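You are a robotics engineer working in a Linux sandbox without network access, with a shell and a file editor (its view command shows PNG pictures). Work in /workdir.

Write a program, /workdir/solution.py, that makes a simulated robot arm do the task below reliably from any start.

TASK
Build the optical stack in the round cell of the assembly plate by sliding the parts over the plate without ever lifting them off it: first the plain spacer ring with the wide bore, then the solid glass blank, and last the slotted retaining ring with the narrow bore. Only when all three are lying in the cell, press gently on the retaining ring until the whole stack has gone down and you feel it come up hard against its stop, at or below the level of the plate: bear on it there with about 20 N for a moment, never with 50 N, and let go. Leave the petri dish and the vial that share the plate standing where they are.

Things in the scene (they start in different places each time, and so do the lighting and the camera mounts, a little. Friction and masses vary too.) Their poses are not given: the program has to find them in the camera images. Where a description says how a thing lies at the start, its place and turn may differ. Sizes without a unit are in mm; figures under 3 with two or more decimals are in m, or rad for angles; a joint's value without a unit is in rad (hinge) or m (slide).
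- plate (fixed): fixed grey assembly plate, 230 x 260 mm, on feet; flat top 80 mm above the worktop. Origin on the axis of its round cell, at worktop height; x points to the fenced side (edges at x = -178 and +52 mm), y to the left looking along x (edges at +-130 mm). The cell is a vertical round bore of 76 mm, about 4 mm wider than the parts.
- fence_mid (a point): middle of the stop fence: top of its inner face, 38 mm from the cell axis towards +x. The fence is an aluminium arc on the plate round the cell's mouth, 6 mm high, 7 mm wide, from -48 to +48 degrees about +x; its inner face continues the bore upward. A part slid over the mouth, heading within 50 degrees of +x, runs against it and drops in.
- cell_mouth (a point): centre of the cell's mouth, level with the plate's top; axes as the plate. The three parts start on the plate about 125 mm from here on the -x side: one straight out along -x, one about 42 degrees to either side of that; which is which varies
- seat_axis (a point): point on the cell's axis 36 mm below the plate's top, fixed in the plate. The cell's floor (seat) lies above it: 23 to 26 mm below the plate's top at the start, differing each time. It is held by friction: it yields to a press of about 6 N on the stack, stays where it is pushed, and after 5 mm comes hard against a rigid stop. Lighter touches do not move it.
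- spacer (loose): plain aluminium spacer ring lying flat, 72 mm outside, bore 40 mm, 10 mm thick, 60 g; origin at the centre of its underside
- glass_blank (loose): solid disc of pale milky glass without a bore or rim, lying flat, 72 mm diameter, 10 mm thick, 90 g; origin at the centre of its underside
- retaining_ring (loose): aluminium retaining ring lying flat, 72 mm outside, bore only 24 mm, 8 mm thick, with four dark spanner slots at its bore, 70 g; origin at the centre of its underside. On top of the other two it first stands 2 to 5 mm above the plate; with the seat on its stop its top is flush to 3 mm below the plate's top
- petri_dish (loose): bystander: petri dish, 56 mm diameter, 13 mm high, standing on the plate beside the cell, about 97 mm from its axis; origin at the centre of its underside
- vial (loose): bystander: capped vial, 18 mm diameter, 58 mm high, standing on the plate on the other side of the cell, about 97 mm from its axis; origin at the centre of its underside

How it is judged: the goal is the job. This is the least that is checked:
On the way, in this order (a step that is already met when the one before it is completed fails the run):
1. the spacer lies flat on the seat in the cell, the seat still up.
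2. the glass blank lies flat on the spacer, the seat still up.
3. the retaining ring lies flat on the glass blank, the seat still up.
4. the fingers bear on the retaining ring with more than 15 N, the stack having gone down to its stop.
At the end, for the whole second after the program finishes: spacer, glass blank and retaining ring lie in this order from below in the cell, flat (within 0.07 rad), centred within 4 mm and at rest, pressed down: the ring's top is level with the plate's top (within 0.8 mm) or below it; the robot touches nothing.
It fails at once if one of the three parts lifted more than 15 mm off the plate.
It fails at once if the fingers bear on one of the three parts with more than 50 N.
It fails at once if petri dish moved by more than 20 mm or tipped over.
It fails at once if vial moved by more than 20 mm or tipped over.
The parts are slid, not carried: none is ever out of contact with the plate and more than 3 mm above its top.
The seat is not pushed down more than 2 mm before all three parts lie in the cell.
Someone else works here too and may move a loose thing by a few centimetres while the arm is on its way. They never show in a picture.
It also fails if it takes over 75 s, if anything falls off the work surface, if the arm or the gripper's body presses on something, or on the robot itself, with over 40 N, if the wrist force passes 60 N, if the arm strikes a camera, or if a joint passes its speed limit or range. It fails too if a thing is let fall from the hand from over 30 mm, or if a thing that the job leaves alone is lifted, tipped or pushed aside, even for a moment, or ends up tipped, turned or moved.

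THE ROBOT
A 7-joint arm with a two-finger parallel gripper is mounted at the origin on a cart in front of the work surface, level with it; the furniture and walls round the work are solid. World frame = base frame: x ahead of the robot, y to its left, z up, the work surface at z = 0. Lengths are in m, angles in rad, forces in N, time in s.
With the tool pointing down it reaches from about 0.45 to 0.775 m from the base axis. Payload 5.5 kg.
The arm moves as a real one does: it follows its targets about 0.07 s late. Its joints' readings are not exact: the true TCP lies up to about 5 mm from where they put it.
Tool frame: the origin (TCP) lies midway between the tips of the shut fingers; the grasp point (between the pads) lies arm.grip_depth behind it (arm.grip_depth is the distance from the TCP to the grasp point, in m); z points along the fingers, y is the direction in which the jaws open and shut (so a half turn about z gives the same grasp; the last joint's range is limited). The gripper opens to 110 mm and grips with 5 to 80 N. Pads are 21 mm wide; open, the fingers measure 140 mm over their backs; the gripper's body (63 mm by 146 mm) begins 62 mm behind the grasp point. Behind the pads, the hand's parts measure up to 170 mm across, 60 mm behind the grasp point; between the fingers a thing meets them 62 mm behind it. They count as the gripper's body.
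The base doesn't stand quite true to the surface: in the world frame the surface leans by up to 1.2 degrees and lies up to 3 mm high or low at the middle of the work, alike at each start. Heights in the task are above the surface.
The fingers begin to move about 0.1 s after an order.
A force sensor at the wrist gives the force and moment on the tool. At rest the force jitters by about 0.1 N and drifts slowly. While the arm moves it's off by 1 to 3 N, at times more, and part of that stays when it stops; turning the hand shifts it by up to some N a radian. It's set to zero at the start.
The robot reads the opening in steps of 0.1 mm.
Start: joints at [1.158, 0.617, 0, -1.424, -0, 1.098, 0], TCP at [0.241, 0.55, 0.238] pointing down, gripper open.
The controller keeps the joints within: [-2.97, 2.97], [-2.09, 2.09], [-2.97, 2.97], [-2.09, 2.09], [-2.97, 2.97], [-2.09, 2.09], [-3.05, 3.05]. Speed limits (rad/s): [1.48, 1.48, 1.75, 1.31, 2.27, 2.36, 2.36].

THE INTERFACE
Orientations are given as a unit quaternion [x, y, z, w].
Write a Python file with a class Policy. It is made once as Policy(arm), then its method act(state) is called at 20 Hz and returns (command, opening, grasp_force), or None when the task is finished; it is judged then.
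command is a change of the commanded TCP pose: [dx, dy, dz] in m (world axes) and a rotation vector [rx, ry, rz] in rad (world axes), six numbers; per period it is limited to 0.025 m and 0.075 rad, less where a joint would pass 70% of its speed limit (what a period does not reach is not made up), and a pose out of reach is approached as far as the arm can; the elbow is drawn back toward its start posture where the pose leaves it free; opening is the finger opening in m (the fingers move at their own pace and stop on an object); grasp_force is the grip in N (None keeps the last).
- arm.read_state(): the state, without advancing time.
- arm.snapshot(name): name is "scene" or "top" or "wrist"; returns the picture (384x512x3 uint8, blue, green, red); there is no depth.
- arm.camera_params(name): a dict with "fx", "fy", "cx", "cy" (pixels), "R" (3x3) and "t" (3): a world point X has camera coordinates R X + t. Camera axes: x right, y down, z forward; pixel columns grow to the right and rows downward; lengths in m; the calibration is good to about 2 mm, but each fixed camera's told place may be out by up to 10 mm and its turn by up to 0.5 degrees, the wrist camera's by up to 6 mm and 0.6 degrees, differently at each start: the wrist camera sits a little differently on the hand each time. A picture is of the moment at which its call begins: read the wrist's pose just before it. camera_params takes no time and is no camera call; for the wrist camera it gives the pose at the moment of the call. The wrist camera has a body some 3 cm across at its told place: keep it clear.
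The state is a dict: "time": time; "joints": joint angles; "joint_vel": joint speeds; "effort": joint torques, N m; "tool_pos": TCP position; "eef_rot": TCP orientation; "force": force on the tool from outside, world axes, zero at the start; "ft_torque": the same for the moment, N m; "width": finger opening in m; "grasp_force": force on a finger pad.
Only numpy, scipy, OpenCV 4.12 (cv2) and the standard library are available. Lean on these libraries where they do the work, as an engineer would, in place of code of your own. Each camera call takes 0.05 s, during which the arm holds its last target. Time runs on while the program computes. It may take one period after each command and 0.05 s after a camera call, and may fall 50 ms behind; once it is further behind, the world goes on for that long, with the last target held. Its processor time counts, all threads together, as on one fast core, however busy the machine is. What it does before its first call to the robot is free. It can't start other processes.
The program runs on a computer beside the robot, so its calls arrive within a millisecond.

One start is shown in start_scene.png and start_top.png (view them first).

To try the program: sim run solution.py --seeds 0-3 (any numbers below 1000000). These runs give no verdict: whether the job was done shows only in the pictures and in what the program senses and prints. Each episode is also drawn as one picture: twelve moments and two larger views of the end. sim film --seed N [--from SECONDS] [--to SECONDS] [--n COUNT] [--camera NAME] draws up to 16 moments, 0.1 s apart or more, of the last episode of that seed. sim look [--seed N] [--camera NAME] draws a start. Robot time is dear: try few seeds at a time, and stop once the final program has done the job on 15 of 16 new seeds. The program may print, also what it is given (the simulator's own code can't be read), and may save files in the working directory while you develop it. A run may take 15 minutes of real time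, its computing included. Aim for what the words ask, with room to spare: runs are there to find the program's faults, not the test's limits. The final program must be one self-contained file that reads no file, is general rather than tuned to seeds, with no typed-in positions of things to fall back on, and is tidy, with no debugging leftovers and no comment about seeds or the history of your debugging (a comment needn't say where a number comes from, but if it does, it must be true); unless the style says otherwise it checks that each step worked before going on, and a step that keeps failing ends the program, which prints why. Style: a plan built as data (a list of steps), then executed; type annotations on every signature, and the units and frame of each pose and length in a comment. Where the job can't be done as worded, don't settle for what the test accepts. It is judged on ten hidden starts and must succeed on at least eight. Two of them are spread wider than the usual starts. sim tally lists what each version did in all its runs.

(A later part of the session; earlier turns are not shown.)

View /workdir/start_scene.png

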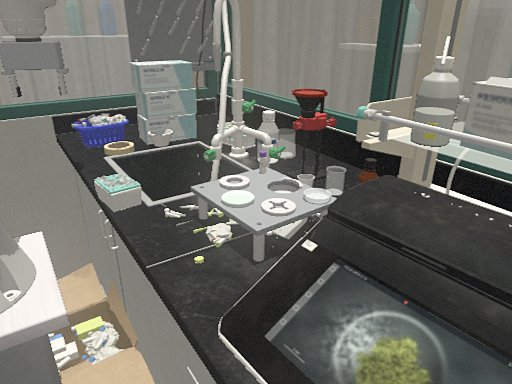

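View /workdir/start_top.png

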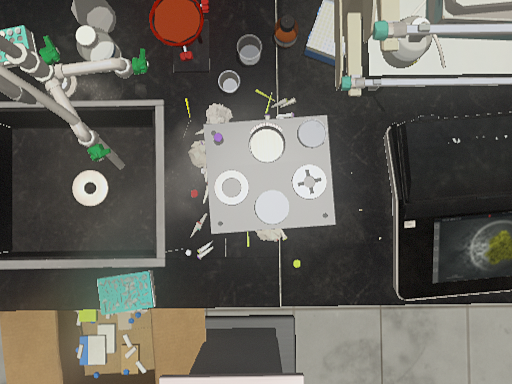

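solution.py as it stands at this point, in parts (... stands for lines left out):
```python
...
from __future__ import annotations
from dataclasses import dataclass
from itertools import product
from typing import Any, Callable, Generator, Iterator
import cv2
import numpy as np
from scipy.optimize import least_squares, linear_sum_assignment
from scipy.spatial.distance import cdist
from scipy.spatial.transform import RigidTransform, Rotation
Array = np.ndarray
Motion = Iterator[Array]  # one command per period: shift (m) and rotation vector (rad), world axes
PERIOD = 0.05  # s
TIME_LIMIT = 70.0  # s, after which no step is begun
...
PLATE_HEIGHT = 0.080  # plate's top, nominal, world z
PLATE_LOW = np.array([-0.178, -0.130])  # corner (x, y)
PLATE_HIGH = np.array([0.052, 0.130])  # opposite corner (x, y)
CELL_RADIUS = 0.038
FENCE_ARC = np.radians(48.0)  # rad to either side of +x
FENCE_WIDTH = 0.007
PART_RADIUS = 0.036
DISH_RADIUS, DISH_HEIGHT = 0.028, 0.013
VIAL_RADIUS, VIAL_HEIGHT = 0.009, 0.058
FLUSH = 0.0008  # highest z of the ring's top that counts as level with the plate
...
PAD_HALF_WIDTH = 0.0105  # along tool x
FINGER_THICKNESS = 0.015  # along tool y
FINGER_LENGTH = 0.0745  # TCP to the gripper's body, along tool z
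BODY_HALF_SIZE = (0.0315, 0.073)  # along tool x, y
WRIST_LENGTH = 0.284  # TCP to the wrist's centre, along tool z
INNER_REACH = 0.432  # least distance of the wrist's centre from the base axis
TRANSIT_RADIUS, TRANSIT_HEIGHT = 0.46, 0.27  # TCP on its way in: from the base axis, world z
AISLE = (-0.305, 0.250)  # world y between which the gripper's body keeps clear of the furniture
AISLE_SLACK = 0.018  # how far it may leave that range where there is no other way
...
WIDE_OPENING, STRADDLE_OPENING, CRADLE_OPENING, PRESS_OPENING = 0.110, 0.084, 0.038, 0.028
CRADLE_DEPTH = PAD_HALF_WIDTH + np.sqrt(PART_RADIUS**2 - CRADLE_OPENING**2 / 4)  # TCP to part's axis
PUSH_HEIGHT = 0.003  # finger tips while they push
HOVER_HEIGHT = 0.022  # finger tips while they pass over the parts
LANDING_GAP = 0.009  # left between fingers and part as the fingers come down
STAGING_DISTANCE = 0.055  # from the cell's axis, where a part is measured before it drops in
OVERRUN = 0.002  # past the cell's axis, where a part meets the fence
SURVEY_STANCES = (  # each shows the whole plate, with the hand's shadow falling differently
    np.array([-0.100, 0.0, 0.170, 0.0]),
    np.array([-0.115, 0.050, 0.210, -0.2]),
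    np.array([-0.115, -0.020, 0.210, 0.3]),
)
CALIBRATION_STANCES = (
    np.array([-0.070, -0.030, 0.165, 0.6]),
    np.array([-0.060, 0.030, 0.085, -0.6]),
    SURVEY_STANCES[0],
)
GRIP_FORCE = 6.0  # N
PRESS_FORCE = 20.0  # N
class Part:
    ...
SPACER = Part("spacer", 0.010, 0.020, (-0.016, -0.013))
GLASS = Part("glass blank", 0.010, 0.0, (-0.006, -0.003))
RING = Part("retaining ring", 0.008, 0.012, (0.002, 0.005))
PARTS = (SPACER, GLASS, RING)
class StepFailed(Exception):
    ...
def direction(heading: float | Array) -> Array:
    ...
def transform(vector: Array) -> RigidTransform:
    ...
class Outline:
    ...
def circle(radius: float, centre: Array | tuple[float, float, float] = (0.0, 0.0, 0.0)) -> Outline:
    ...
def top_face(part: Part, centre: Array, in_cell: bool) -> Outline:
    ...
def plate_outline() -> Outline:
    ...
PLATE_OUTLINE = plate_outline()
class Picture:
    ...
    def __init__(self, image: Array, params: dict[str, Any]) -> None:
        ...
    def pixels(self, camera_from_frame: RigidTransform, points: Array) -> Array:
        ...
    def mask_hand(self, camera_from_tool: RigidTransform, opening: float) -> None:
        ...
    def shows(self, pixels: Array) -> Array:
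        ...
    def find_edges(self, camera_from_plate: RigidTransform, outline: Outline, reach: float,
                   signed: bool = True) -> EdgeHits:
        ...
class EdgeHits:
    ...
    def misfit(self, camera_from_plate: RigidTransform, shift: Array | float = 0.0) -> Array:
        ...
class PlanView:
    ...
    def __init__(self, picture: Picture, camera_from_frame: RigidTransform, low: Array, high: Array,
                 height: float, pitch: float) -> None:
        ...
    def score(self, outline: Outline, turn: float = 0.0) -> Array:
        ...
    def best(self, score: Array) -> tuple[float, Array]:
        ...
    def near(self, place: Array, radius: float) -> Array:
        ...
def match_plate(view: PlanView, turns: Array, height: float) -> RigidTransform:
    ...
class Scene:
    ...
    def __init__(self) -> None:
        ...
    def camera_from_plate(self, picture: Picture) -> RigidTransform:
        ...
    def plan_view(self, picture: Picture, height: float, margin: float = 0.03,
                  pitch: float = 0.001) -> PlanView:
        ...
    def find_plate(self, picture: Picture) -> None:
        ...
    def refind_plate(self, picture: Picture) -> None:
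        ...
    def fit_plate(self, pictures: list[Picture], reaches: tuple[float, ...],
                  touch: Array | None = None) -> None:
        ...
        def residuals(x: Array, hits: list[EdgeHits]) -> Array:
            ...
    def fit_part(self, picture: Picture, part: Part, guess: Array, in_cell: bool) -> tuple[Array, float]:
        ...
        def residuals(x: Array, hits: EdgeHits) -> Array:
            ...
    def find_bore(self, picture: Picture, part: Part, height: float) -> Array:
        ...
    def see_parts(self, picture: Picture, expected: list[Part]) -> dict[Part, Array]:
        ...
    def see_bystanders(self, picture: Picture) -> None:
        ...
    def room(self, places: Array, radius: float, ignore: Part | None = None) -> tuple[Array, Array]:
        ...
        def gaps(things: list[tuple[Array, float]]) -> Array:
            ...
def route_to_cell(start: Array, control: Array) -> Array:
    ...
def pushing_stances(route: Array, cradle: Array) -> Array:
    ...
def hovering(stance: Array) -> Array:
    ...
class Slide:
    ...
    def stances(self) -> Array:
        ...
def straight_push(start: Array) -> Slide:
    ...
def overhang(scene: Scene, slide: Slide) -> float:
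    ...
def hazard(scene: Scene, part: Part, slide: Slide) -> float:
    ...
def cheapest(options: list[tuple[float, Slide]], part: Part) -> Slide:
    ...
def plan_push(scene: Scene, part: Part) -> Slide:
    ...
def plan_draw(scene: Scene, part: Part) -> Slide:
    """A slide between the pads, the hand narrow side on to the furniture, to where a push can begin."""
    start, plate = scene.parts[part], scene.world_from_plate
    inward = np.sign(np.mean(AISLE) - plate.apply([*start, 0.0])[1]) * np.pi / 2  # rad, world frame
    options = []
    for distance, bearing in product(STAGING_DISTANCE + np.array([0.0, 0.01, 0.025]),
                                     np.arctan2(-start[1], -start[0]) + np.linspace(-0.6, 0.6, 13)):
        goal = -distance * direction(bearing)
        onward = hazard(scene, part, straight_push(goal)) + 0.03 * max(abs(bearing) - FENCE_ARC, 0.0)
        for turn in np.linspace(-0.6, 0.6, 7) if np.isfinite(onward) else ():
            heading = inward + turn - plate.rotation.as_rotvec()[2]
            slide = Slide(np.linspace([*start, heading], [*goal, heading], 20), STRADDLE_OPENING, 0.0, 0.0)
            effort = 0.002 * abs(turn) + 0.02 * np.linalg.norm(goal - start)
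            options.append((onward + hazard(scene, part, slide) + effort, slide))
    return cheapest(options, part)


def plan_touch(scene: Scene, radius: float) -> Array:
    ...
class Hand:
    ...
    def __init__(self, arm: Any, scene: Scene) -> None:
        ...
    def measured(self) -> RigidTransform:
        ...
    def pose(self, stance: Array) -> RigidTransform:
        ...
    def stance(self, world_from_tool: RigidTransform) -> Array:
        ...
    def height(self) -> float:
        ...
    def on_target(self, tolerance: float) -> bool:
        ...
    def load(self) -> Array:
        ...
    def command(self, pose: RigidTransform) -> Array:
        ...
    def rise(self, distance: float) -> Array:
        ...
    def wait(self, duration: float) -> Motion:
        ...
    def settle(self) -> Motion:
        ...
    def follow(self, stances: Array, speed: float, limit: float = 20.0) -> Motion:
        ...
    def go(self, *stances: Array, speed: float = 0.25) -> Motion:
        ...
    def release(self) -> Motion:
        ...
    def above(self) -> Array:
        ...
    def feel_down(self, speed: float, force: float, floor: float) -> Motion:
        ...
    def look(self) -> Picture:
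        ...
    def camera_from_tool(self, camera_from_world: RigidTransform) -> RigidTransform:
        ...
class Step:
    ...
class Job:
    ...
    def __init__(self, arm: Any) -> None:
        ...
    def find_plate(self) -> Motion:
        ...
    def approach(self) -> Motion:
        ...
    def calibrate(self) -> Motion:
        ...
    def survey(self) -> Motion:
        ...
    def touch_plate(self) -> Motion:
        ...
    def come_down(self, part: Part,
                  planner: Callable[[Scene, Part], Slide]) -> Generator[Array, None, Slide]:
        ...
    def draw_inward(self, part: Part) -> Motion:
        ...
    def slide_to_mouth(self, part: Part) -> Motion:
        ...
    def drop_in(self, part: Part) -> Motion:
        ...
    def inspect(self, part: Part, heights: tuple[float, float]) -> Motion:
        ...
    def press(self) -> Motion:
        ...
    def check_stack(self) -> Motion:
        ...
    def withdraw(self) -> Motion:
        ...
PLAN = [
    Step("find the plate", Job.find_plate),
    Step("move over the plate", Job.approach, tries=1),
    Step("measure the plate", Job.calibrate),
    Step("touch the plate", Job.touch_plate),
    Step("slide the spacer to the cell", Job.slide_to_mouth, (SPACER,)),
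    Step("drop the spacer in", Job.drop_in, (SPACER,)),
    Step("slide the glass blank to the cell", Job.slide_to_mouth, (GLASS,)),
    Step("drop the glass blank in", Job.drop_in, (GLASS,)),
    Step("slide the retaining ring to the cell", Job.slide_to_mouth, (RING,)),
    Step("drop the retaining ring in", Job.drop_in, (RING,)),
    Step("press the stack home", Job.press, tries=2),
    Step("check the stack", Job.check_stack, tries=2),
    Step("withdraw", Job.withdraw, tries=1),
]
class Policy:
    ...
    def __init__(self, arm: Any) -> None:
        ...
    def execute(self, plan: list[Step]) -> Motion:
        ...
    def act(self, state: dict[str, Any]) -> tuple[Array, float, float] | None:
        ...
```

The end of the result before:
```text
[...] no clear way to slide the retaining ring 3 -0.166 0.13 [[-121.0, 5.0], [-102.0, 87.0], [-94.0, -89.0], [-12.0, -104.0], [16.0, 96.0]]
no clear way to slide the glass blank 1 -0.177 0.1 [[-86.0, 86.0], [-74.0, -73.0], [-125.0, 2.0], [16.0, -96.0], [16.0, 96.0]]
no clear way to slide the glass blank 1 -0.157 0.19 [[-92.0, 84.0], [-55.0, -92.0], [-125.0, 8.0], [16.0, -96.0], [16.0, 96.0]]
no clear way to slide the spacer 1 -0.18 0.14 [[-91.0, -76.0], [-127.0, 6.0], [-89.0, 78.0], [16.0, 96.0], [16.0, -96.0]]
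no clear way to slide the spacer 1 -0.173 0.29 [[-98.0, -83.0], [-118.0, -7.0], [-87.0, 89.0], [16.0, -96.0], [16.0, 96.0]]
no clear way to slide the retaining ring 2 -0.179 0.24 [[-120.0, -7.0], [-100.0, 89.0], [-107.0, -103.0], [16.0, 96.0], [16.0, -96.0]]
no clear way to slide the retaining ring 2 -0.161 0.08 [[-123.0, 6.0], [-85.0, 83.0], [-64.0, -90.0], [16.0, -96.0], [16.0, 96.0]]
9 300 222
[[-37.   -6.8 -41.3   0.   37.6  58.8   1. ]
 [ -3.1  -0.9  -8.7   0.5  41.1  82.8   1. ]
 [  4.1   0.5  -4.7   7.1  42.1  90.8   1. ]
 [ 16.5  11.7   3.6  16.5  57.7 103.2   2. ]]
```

```bash
cd /workdir; python3 - <<'E'
s=open('solution.py').read()
a=s.index("        for turn in np.linspace(-0.6"); b=s.index("            options.append((onward")
s=s[:a]+'''        if not np.isfinite(onward):
            continue
        for first, last in product(np.linspace(-0.8, 0.8, 5), repeat=2):  # rad from facing inward
            route = np.linspace([*start, inward + first], [*goal, inward + last], 20)
            slide = Slide(route, STRADDLE_OPENING, 0.0, 0.0)
            effort = 0.002 * (abs(first) + abs(last - first)) + 0.02 * np.linalg.norm(goal - start)
'''+s[b:]
s=s.replace('''    inward = np.sign(np.mean(AISLE) - plate.apply([*start, 0.0])[1]) * np.pi / 2  # rad, world frame
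''','''    side = np.sign(np.mean(AISLE) - plate.apply([*start, 0.0])[1])
    inward = side * np.pi / 2 - plate.rotation.as_rotvec()[2]  # heading, rad, plate frame
''')
open('solution.py','w').write(s)
E
OMP_NUM_THREADS=1 python3 t8.py; cat solution.py tail.py > dev.py; sim run dev.py --seeds 107; sim run dev.py --seeds 0
```

```text
no clear way to slide the spacer 4 -0.177 0.14 [[-105.0, -83.0], [-89.0, 92.0], [-130.0, -6.0], [16.0, 96.0], [16.0, -96.0]]
no clear way to slide the glass blank 3 -0.176 0.19 [[-99.0, 91.0], [-89.0, -87.0], [-127.0, -2.0], [16.0, -96.0], [16.0, 96.0]]
no clear way to slide the retaining ring 3 -0.166 0.13 [[-121.0, 5.0], [-102.0, 87.0], [-94.0, -89.0], [-12.0, -104.0], [16.0, 96.0]]
no clear way to slide the glass blank 1 -0.177 0.1 [[-86.0, 86.0], [-74.0, -73.0], [-125.0, 2.0], [16.0, -96.0], [16.0, 96.0]]
no clear way to slide the glass blank 1 -0.157 0.19 [[-92.0, 84.0], [-55.0, -92.0], [-125.0, 8.0], [16.0, -96.0], [16.0, 96.0]]
no clear way to slide the spacer 1 -0.18 0.14 [[-91.0, -76.0], [-127.0, 6.0], [-89.0, 78.0], [16.0, 96.0], [16.0, -96.0]]
no clear way to slide the spacer 1 -0.173 0.29 [[-98.0, -83.0], [-118.0, -7.0], [-87.0, 89.0], [16.0, -96.0], [16.0, 96.0]]
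no clear way to slide the retaining ring 2 -0.179 0.24 [[-120.0, -7.0], [-100.0, 89.0], [-107.0, -103.0], [16.0, 96.0], [16.0, -96.0]]
no clear way to slide the retaining ring 2 -0.161 0.08 [[-123.0, 6.0], [-85.0, 83.0], [-64.0, -90.0], [16.0, -96.0], [16.0, 96.0]]
9 300 222
[[-39.5  -6.8 -41.3   0.   37.6 119.8   1. ]
 [ -9.3  -1.1  -8.9   0.   41.1 185.7   1. ]
 [ -1.    0.5  -4.7   6.1  42.1 203.3   1. ]
 [ 16.5  15.5   3.6  16.5  57.7 227.6   2. ]]
seed 107: ran (62.73 s, 1.28 s of it while the program computed)
  peaks (forces smoothed over 0.04 s; joint_speed as a share of its limit): {'wrist_N': 19.72, 'joint_speed': 0.61}
  printed:
    6.8 plate [ 641.4 -155.1   81.4] [-0.13, -0.09, 6.94] mount [2.2 0.3 0.1] [ 0.2 -0.4  0.1]
    6.8 sp[-98.4 -88.4] gl[-132.2    4.7] re[-78.6  66.8]
    12.2 sp[-98.5 -88.4] re[-78.7  66.8] gl[-132.2    4.8]
    12.2 plate [ 641.4 -155.1   81.9] [-0.13, -0.04, 6.95] mount [2.2 0.2 0.7] [ 0.2 -0.4  0.1]
    12.2 sp[-98.6 -88.5] re[-78.8  66.8] gl[-132.3    4.7]
    14.6 gl[-133.3    3.5] sp[-99.8 -89.1]
    20.6 sp[-43.8 -33.3] gl[-132.2    3.6]
    22.5 cradle [41.3  0.2] head 36.0
    spacer in the cell: top at -16.4 mm, 0.5 mm off the axis, 99% of its edges seen
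    28.4 re[-78.7  67. ] gl[-132.2    4.8]
    29.9 gl[-132.7    4. ] re[-80.2  64.5]
    33.4 cradle [40.8  0.2] head 20.0
    glass blank in the cell: top at -6.9 mm, 2.2 mm off the axis, 100% of its edges seen
    39.3 re[-78.7  67. ]
    40.9 re[-78.8  66.9]
    43.7 cradle [41.5  0.1] head -40.0
    retaining ring in the cell: top at +1.1 mm, 2.1 mm off the axis, 100% of its edges seen
    pressed from +2.8 to -2.1 mm, with 20 N
    retaining ring in the cell: top at -3.3 mm, 2.2 mm off the axis, 100% of its edges seen
    Done after 61.4 s.
    /workdir/data/r_641_155.pkl by [array([ 13., -94.]), array([14., 95.])] q4 -1.87
seed 107 drawn, picture: /workdir/pics/film_32_107.png
1 run
seed 0: ran (63.38 s, 1.38 s of it while the program computed)
  peaks (forces smoothed over 0.04 s; joint_speed as a share of its limit): {'wrist_N': 19.6, 'joint_speed': 0.54}
  printed:
    6.8 plate [ 658.3 -151.7   84.6] [-0.11, -0.32, -13.86] mount [3.2 2.  0.4] [-0.2 -0.5  0. ]
    6.8 sp[-86.5 -89.1] gl[-87.3  88.6] re[-126.7    6.1]
    12.8 sp[-86.5 -89. ] gl[-87.3  88.6] re[-126.8    6.2]
    12.8 plate [ 658.2 -151.7   82. ] [-0.0, -0.34, -13.86] mount [ 3.1  2.7 -2.2] [-0.2 -0.4  0. ]
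    12.8 sp[-86.6 -89. ] gl[-87.2  88.5] re[-126.8    6.1]
    15.6 re[-127.4    3.9] sp[-87.2 -91.7]
    20.6 sp[-55.4 -59.6] re[-127.5    4.7]
    23.0 cradle [40.5  0.7] head 40.0
    spacer in the cell: top at -16.4 mm, 1.8 mm off the axis, 88% of its edges seen
    29.2 gl[-87.2  88.7] re[-126.7    6.3]
    30.9 gl[-87.8  89. ] re[-127.1    7.3]
    34.1 cradle [40.3  0.1] head -40.0
    glass blank in the cell: top at -7.3 mm, 0.9 mm off the axis, 98% of its edges seen
    40.2 re[-126.9    6.2]
    41.5 re[-127.6    5.2]
    44.8 cradle [40.7  0.1] head -3.0
    retaining ring in the cell: top at +0.9 mm, 2.0 mm off the axis, 100% of its edges seen
    pressed from +2.4 to -2.5 mm, with 20 N
    retaining ring in the cell: top at -3.6 mm, 1.8 mm off the axis, 98% of its edges seen
    Done after 62.1 s.
    /workdir/data/r_658_151.pkl by [array([17., 96.]), array([ 11., -97.])] q4 -1.84
seed 0 drawn, picture: /workdir/pics/film_33_0.png
1 run
```

```bash
cd /workdir; python3 - <<'E'
import pickle,numpy as np
np.set_printoptions(precision=1,suppress=True,linewidth=200)
for f in ('data/r_641_155.pkl','data/r_658_151.pkl'):
    l=pickle.load(open(f,'rb'))[0]; m=l[(l[:,0]>15.5)&(l[:,0]<19.7)&(l[:,3]<.0035)]
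    print('z',m[::3,3]*1e3);print('Fz',m[::3,7]);print('Fh',np.hypot(m[::3,5],m[::3,6]))
E
sed -i 's/np.array(\[0.0, 0.01, 0.025\])/np.array([-0.01, 0.0, 0.012, 0.025])/' solution.py; OMP_NUM_THREADS=1 python3 t8.py; sim film --seed 107 --from 14.5 --to 23 --n 12 --camera wrist
```

```text
z [3.4 3.  3.  3.  3.  2.9 2.9 2.8 2.8 2.7 2.7 2.6 2.6 2.5 2.5 2.4 2.4 2.4 2.2 3.1]
Fz [-0.4 -0.  -0.1 -0.   0.5  4.   4.3  3.8  3.8  3.9  4.8  4.6  4.5  4.6  4.3  4.2  5.3  5.3  0.  -1.2]
Fh [0.3 0.4 0.2 0.2 0.2 1.7 1.  0.6 1.3 0.2 0.6 0.7 1.3 0.9 1.1 0.7 0.6 0.8 0.  0.6]
z [3.4 3.  3.  3.  3.  2.9 2.9 2.8 2.7 2.7 2.6 2.5 2.5 2.2 3.1]
Fz [-0.3 -0.1  0.1 -0.   0.9  4.9  5.2  6.3  7.1  8.   7.9  9.5  9.2  0.  -0.1]
Fh [0.4 0.2 0.4 0.3 0.5 2.1 1.3 1.8 1.2 2.1 2.5 1.3 2.  0.  0.3]
no clear way to slide the retaining ring 3 -0.166 0.13 [[-121.0, 5.0], [-102.0, 87.0], [-94.0, -89.0], [-12.0, -104.0], [16.0, 96.0]]
no clear way to slide the glass blank 1 -0.157 0.19 [[-92.0, 84.0], [-55.0, -92.0], [-125.0, 8.0], [16.0, -96.0], [16.0, 96.0]]
no clear way to slide the retaining ring 2 -0.179 0.24 [[-120.0, -7.0], [-100.0, 89.0], [-107.0, -103.0], [16.0, 96.0], [16.0, -96.0]]
no clear way to slide the retaining ring 2 -0.161 0.08 [[-123.0, 6.0], [-85.0, 83.0], [-64.0, -90.0], [16.0, -96.0], [16.0, 96.0]]
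4 300 228
[[-38.1  -6.5 -35.7   0.   37.7 196.3   1. ]
 [ -6.6  -0.9  -8.4   0.   41.2 305.8   1. ]
 [  5.5   0.2  -4.1   8.8  42.2 325.3   1. ]
 [ 16.5  10.6   3.6  16.5  50.2 352.5   2. ]]
picture: /workdir/pics/part_3_107.png
```

View /workdir/pics/part_3_107.png

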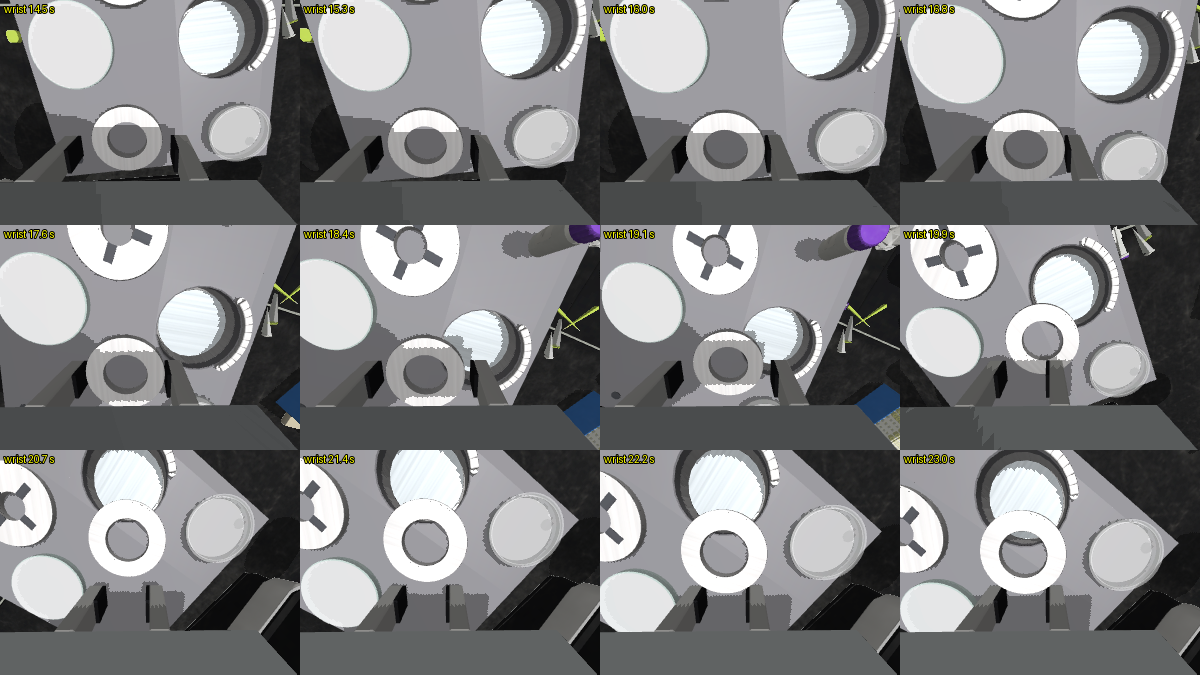

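```bash
cd /workdir; awk 'length>108' solution.py; md5sum solution.py; sim run solution.py --seeds 200-207 | grep -v drawn
```

```text
71d68a7698324c73a5037d3a5253f76d  solution.py
seed 200: ran (56.35 s, 1.15 s of it while the program computed)
  peaks (forces smoothed over 0.04 s; joint_speed as a share of its limit): {'wrist_N': 19.78, 'joint_speed': 0.51}
  printed:
    spacer in the cell: top at -15.2 mm, 1.1 mm off the axis, 100% of its edges seen
    glass blank in the cell: top at -5.7 mm, 0.6 mm off the axis, 100% of its edges seen
    retaining ring in the cell: top at +2.0 mm, 1.6 mm off the axis, 100% of its edges seen
    pressed from +3.8 to -1.0 mm, with 20 N
    retaining ring in the cell: top at -2.4 mm, 2.0 mm off the axis, 100% of its edges seen
    Done after 55.0 s.
seed 201: ran (61.2 s, 1.35 s of it while the program computed)
  peaks (forces smoothed over 0.04 s; joint_speed as a share of its limit): {'wrist_N': 20.17, 'joint_speed': 0.53}
  printed:
    spacer in the cell: top at -15.0 mm, 1.8 mm off the axis, 100% of its edges seen
    glass blank in the cell: top at -5.5 mm, 1.5 mm off the axis, 100% of its edges seen
    retaining ring in the cell: top at +2.6 mm, 1.8 mm off the axis, 100% of its edges seen
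    pressed from +4.1 to -0.8 mm, with 20 N
    retaining ring in the cell: top at -2.0 mm, 2.2 mm off the axis, 100% of its edges seen
    Done after 59.9 s.
seed 202: ran (62.48 s, 1.33 s of it while the program computed)
  peaks (forces smoothed over 0.04 s; joint_speed as a share of its limit): {'wrist_N': 20.14, 'joint_speed': 0.66}
  printed:
    spacer in the cell: top at -15.7 mm, 2.1 mm off the axis, 100% of its edges seen
    glass blank in the cell: top at -4.6 mm, 1.4 mm off the axis, 82% of its edges seen
    retaining ring in the cell: top at +1.9 mm, 1.1 mm off the axis, 100% of its edges seen
    pressed from +3.2 to -1.8 mm, with 20 N
    retaining ring in the cell: top at -2.9 mm, 1.8 mm off the axis, 100% of its edges seen
    Done after 61.2 s.
seed 203: ran (56.28 s, 1.23 s of it while the program computed)
  peaks (forces smoothed over 0.04 s; joint_speed as a share of its limit): {'wrist_N': 20.41, 'joint_speed': 0.54}
  printed:
    spacer in the cell: top at -15.7 mm, 2.7 mm off the axis, 91% of its edges seen
    glass blank in the cell: top at -6.4 mm, 0.9 mm off the axis, 100% of its edges seen
    retaining ring in the cell: top at +1.6 mm, 1.1 mm off the axis, 100% of its edges seen
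    pressed from +3.2 to -1.8 mm, with 20 N
    retaining ring in the cell: top at -1.0 mm, 1.4 mm off the axis, 98% of its edges seen
    Done after 55.0 s.
seed 204: ran (57.28 s, 1.18 s of it while the program computed)
  peaks (forces smoothed over 0.04 s; joint_speed as a share of its limit): {'wrist_N': 19.69, 'joint_speed': 0.54}
  printed:
    spacer in the cell: top at -16.9 mm, 1.2 mm off the axis, 100% of its edges seen
    glass blank in the cell: top at -7.5 mm, 1.0 mm off the axis, 100% of its edges seen
    retaining ring in the cell: top at +0.5 mm, 1.4 mm off the axis, 100% of its edges seen
    pressed from +2.2 to -2.7 mm, with 20 N
    retaining ring in the cell: top at -3.9 mm, 1.0 mm off the axis, 100% of its edges seen
    Done after 56.0 s.
seed 205: ran (56.71 s, 1.26 s of it while the program computed)
  peaks (forces smoothed over 0.04 s; joint_speed as a share of its limit): {'wrist_N': 20.17, 'joint_speed': 0.45}
  printed:
    spacer in the cell: top at -15.1 mm, 1.8 mm off the axis, 99% of its edges seen
    glass blank in the cell: top at -5.3 mm, 1.5 mm off the axis, 100% of its edges seen
    retaining ring in the cell: top at +2.5 mm, 2.1 mm off the axis, 100% of its edges seen
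    pressed from +4.4 to -0.7 mm, with 20 N
    retaining ring in the cell: top at -1.0 mm, 2.2 mm off the axis, 92% of its edges seen
    Done after 55.4 s.
seed 206: ran (62.83 s, 1.18 s of it while the program computed)
  peaks (forces smoothed over 0.04 s; joint_speed as a share of its limit): {'wrist_N': 20.05, 'joint_speed': 0.63}
  printed:
    spacer in the cell: top at -17.0 mm, 1.4 mm off the axis, 97% of its edges seen
    glass blank in the cell: top at -6.9 mm, 0.7 mm off the axis, 100% of its edges seen
    retaining ring in the cell: top at +1.5 mm, 1.1 mm off the axis, 100% of its edges seen
    pressed from +3.0 to -2.1 mm, with 19 N
    retaining ring in the cell: top at -3.5 mm, 1.8 mm off the axis, 98% of its edges seen
    Done after 61.5 s.
seed 207: ran (56.26 s, 1.16 s of it while the program computed)
  peaks (forces smoothed over 0.04 s; joint_speed as a share of its limit): {'wrist_N': 20.36, 'joint_speed': 0.53}
  printed:
    spacer in the cell: top at -14.8 mm, 0.9 mm off the axis, 99% of its edges seen
    glass blank in the cell: top at -5.3 mm, 0.3 mm off the axis, 100% of its edges seen
    retaining ring in the cell: top at +3.0 mm, 1.4 mm off the axis, 100% of its edges seen
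    pressed from +4.5 to -0.6 mm, with 20 N
    retaining ring in the cell: top at -2.0 mm, 1.4 mm off the axis, 98% of its edges seen
    Done after 55.0 s.
8 run
```

```bash
cd /workdir; sim run solution.py --seeds 208-215 | grep -v drawn; sim tally; python3 - <<'E'
import cv2,glob,numpy as np,os
t=[]
for s in range(200,216):
    f=sorted(glob.glob(f'/workdir/pics/film_*_{s}.png'),key=os.path.getmtime)[-1]; im=cv2.imread(f)[675:,:600]; im=cv2.resize(im,(480,360)); cv2.putText(im,str(s),(5,350),0,.8,(0,255,255),2); t.append(im)
cv2.imwrite('/workdir/m.png',np.vstack([np.hstack(t[i:i+4]) for i in range(0,16,4)]))
E
```

View /workdir/m.png

```text
seed 208: ran (58.15 s, 1.1 s of it while the program computed)
  peaks (forces smoothed over 0.04 s; joint_speed as a share of its limit): {'wrist_N': 20.22, 'joint_speed': 0.54}
  printed:
    spacer in the cell: top at -17.1 mm, 2.1 mm off the axis, 93% of its edges seen
    glass blank in the cell: top at -7.4 mm, 1.6 mm off the axis, 98% of its edges seen
    retaining ring in the cell: top at +1.4 mm, 2.5 mm off the axis, 88% of its edges seen
    pressed from +2.6 to -2.6 mm, with 20 N
    retaining ring in the cell: top at -3.5 mm, 1.5 mm off the axis, 88% of its edges seen
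    Done after 56.9 s.
seed 209: ran (57.83 s, 1.13 s of it while the program computed)
  peaks (forces smoothed over 0.04 s; joint_speed as a share of its limit): {'wrist_N': 19.95, 'joint_speed': 0.44}
  printed:
    spacer in the cell: top at -16.7 mm, 1.0 mm off the axis, 97% of its edges seen
    glass blank in the cell: top at -2.5 mm, 1.1 mm off the axis, 82% of its edges seen
    retaining ring in the cell: top at +2.0 mm, 3.0 mm off the axis, 77% of its edges seen
    pressed from +2.3 to -2.6 mm, with 20 N
    retaining ring in the cell: top at -2.5 mm, 2.5 mm off the axis, 79% of its edges seen
    Done after 56.5 s.
seed 210: ran (56.65 s, 1.25 s of it while the program computed)
  peaks (forces smoothed over 0.04 s; joint_speed as a share of its limit): {'wrist_N': 19.87, 'joint_speed': 0.57}
  printed:
    spacer in the cell: top at -15.1 mm, 1.0 mm off the axis, 100% of its edges seen
    glass blank in the cell: top at -6.3 mm, 2.1 mm off the axis, 100% of its edges seen
    retaining ring in the cell: top at +2.8 mm, 1.4 mm off the axis, 99% of its edges seen
    pressed from +4.3 to -0.7 mm, with 19 N
    retaining ring in the cell: top at -1.8 mm, 2.1 mm off the axis, 99% of its edges seen
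    Done after 55.4 s.
seed 211: ran (57.64 s, 1.14 s of it while the program computed)
  peaks (forces smoothed over 0.04 s; joint_speed as a share of its limit): {'wrist_N': 19.9, 'joint_speed': 0.51}
  printed:
    spacer in the cell: top at -18.0 mm, 2.1 mm off the axis, 100% of its edges seen
    glass blank in the cell: top at -8.5 mm, 1.8 mm off the axis, 100% of its edges seen
    retaining ring in the cell: top at -0.1 mm, 1.0 mm off the axis, 100% of its edges seen
    pressed from +1.7 to -3.3 mm, with 19 N
    retaining ring in the cell: top at -4.7 mm, 0.9 mm off the axis, 100% of its edges seen
    Done after 56.3 s.
seed 212: ran (57.79 s, 1.29 s of it while the program computed)
  peaks (forces smoothed over 0.04 s; joint_speed as a share of its limit): {'wrist_N': 20.19, 'joint_speed': 0.57}
  printed:
    spacer in the cell: top at -17.5 mm, 1.6 mm off the axis, 97% of its edges seen
    glass blank in the cell: top at -8.0 mm, 2.0 mm off the axis, 91% of its edges seen
    retaining ring in the cell: top at +0.1 mm, 2.3 mm off the axis, 100% of its edges seen
    pressed from +2.1 to -3.0 mm, with 20 N
    retaining ring in the cell: top at -4.6 mm, 1.9 mm off the axis, 100% of its edges seen
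    Done after 56.5 s.
seed 213: ran (57.01 s, 1.16 s of it while the program computed)
  peaks (forces smoothed over 0.04 s; joint_speed as a share of its limit): {'wrist_N': 20.34, 'joint_speed': 0.47}
  printed:
    spacer in the cell: top at -15.5 mm, 2.1 mm off the axis, 100% of its edges seen
    glass blank in the cell: top at -5.7 mm, 1.3 mm off the axis, 100% of its edges seen
    retaining ring in the cell: top at +2.4 mm, 1.8 mm off the axis, 100% of its edges seen
    pressed from +3.6 to -1.4 mm, with 20 N
    retaining ring in the cell: top at -2.3 mm, 1.1 mm off the axis, 100% of its edges seen
    Done after 55.7 s.
seed 214: ran (62.53 s, 1.53 s of it while the program computed)
  peaks (forces smoothed over 0.04 s; joint_speed as a share of its limit): {'wrist_N': 20.2, 'joint_speed': 0.56}
  printed:
    spacer in the cell: top at -17.9 mm, 0.8 mm off the axis, 100% of its edges seen
    glass blank in the cell: top at -8.2 mm, 0.9 mm off the axis, 100% of its edges seen
    retaining ring in the cell: top at +0.3 mm, 2.1 mm off the axis, 98% of its edges seen
    pressed from +1.8 to -3.3 mm, with 20 N
    retaining ring in the cell: top at -4.5 mm, 2.2 mm off the axis, 100% of its edges seen
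    Done after 61.2 s.
seed 215: ran (57.01 s, 1.11 s of it while the program computed)
  peaks (forces smoothed over 0.04 s; joint_speed as a share of its limit): {'wrist_N': 20.48, 'joint_speed': 0.66}
  printed:
    spacer in the cell: top at -15.3 mm, 2.3 mm off the axis, 96% of its edges seen
    glass blank in the cell: top at -5.9 mm, 0.8 mm off the axis, 90% of its edges seen
    retaining ring in the cell: top at +2.2 mm, 1.8 mm off the axis, 100% of its edges seen
    pressed from +4.0 to -1.1 mm, with 20 N
    retaining ring in the cell: top at -2.8 mm, 1.8 mm off the axis, 92% of its edges seen
    Done after 55.7 s.
8 run
version 1, probe.py: 8 runs, on seeds 0-7; peak wrist force 0 N, highest fall 0 mm, largest shift of a thing to be left alone 0 mm
version 2, probe2.py: 2 runs, on seeds 3-4; peak wrist force 48 N, highest fall 0 mm, largest shift of a thing to be left alone 0 mm
version 3, dev.py: 2 runs, on seeds 3-4; peak wrist force 19 N, highest fall 4 mm, largest shift of a thing to be left alone 0 mm
version 4, dev.py: 4 runs, on seeds 0-3; peak wrist force 20 N, highest fall 7 mm, largest shift of a thing to be left alone 0 mm
version 5, devf.py: 2 runs, on seeds 0-1; peak wrist force 20 N, highest fall 6 mm, largest shift of a thing to be left alone 0 mm
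version 6, dev.py: 4 runs, on seeds 5-8; peak wrist force 20 N, highest fall 6 mm, largest shift of a thing to be left alone 0 mm
version 7, devf.py: 1 runs, on seeds 5; peak wrist force 20 N, highest fall 4 mm, largest shift of a thing to be left alone 0 mm
version 8, solution.py: 8 runs, on seeds 100-107; peak wrist force 42 N, highest fall 6 mm, largest shift of a thing to be left alone 0 mm
version 9, dev.py: 2 runs, on seeds 0,107; peak wrist force 20 N, highest fall 4 mm, largest shift of a thing to be left alone 0 mm
version 10, solution.py as it stands: 16 runs, on seeds 200-215; peak wrist force 20 N, highest fall 7 mm, largest shift of a thing to be left alone 0 mm
```

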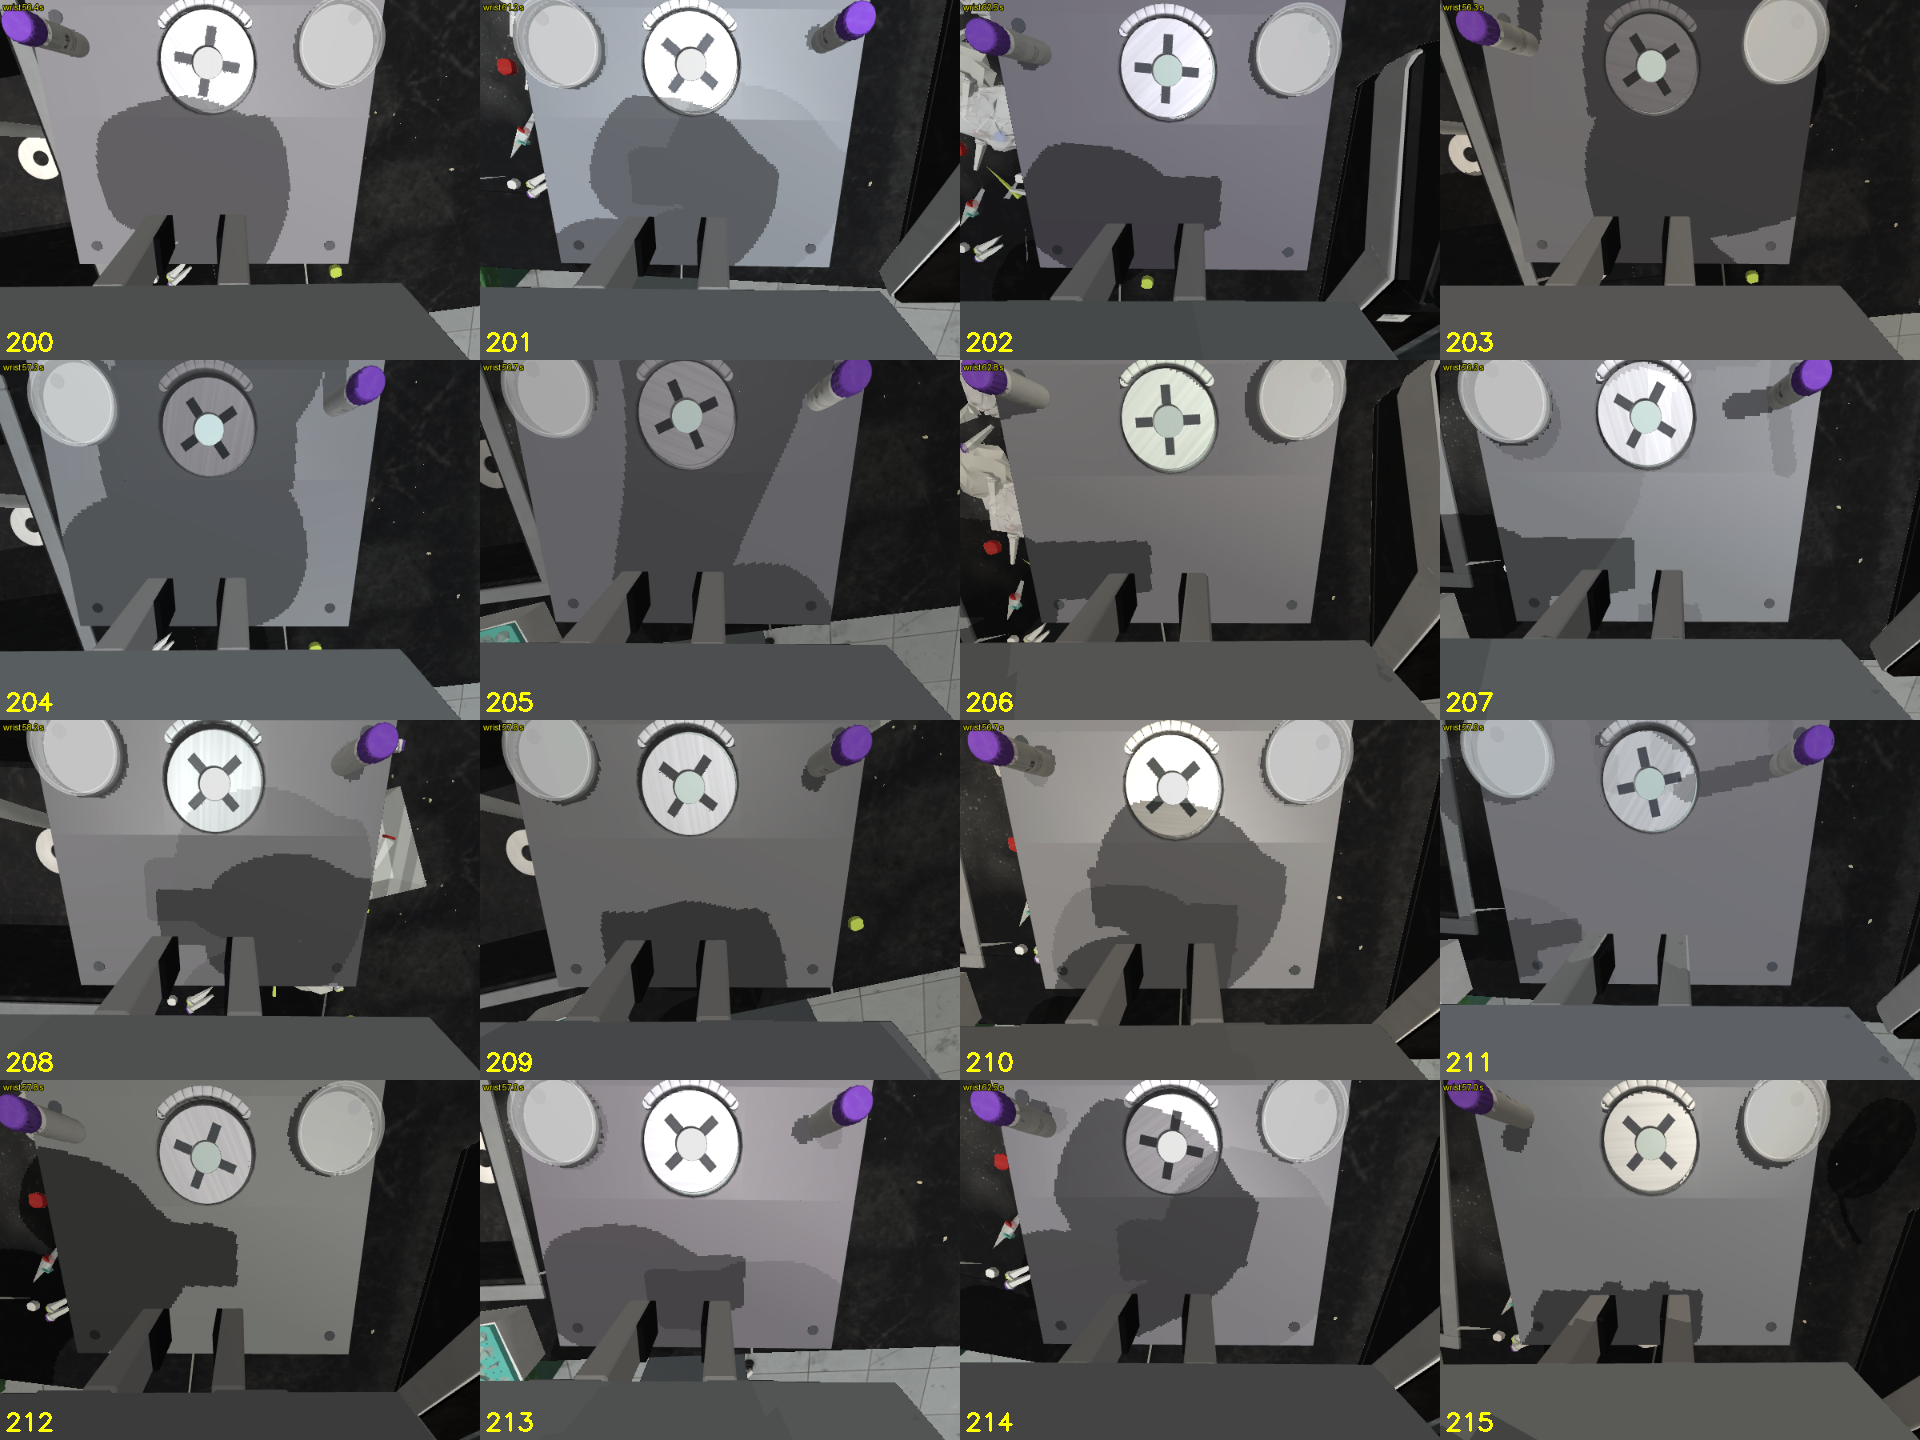

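```bash
cd /workdir; mkdir -p scratch; mv probe*.py t[0-9].py v.py v1.py pl.py tail.py fault*.py dev*.py m*.png g.png data scratch/; rm -rf __pycache__; md5sum solution.py; grep -nEi "seed|debug|pickle|open\(|lambda" solution.py; ls
```

```text
71d68a7698324c73a5037d3a5253f76d  solution.py
pics
scratch
solution.py
start_scene.png
start_top.png
```

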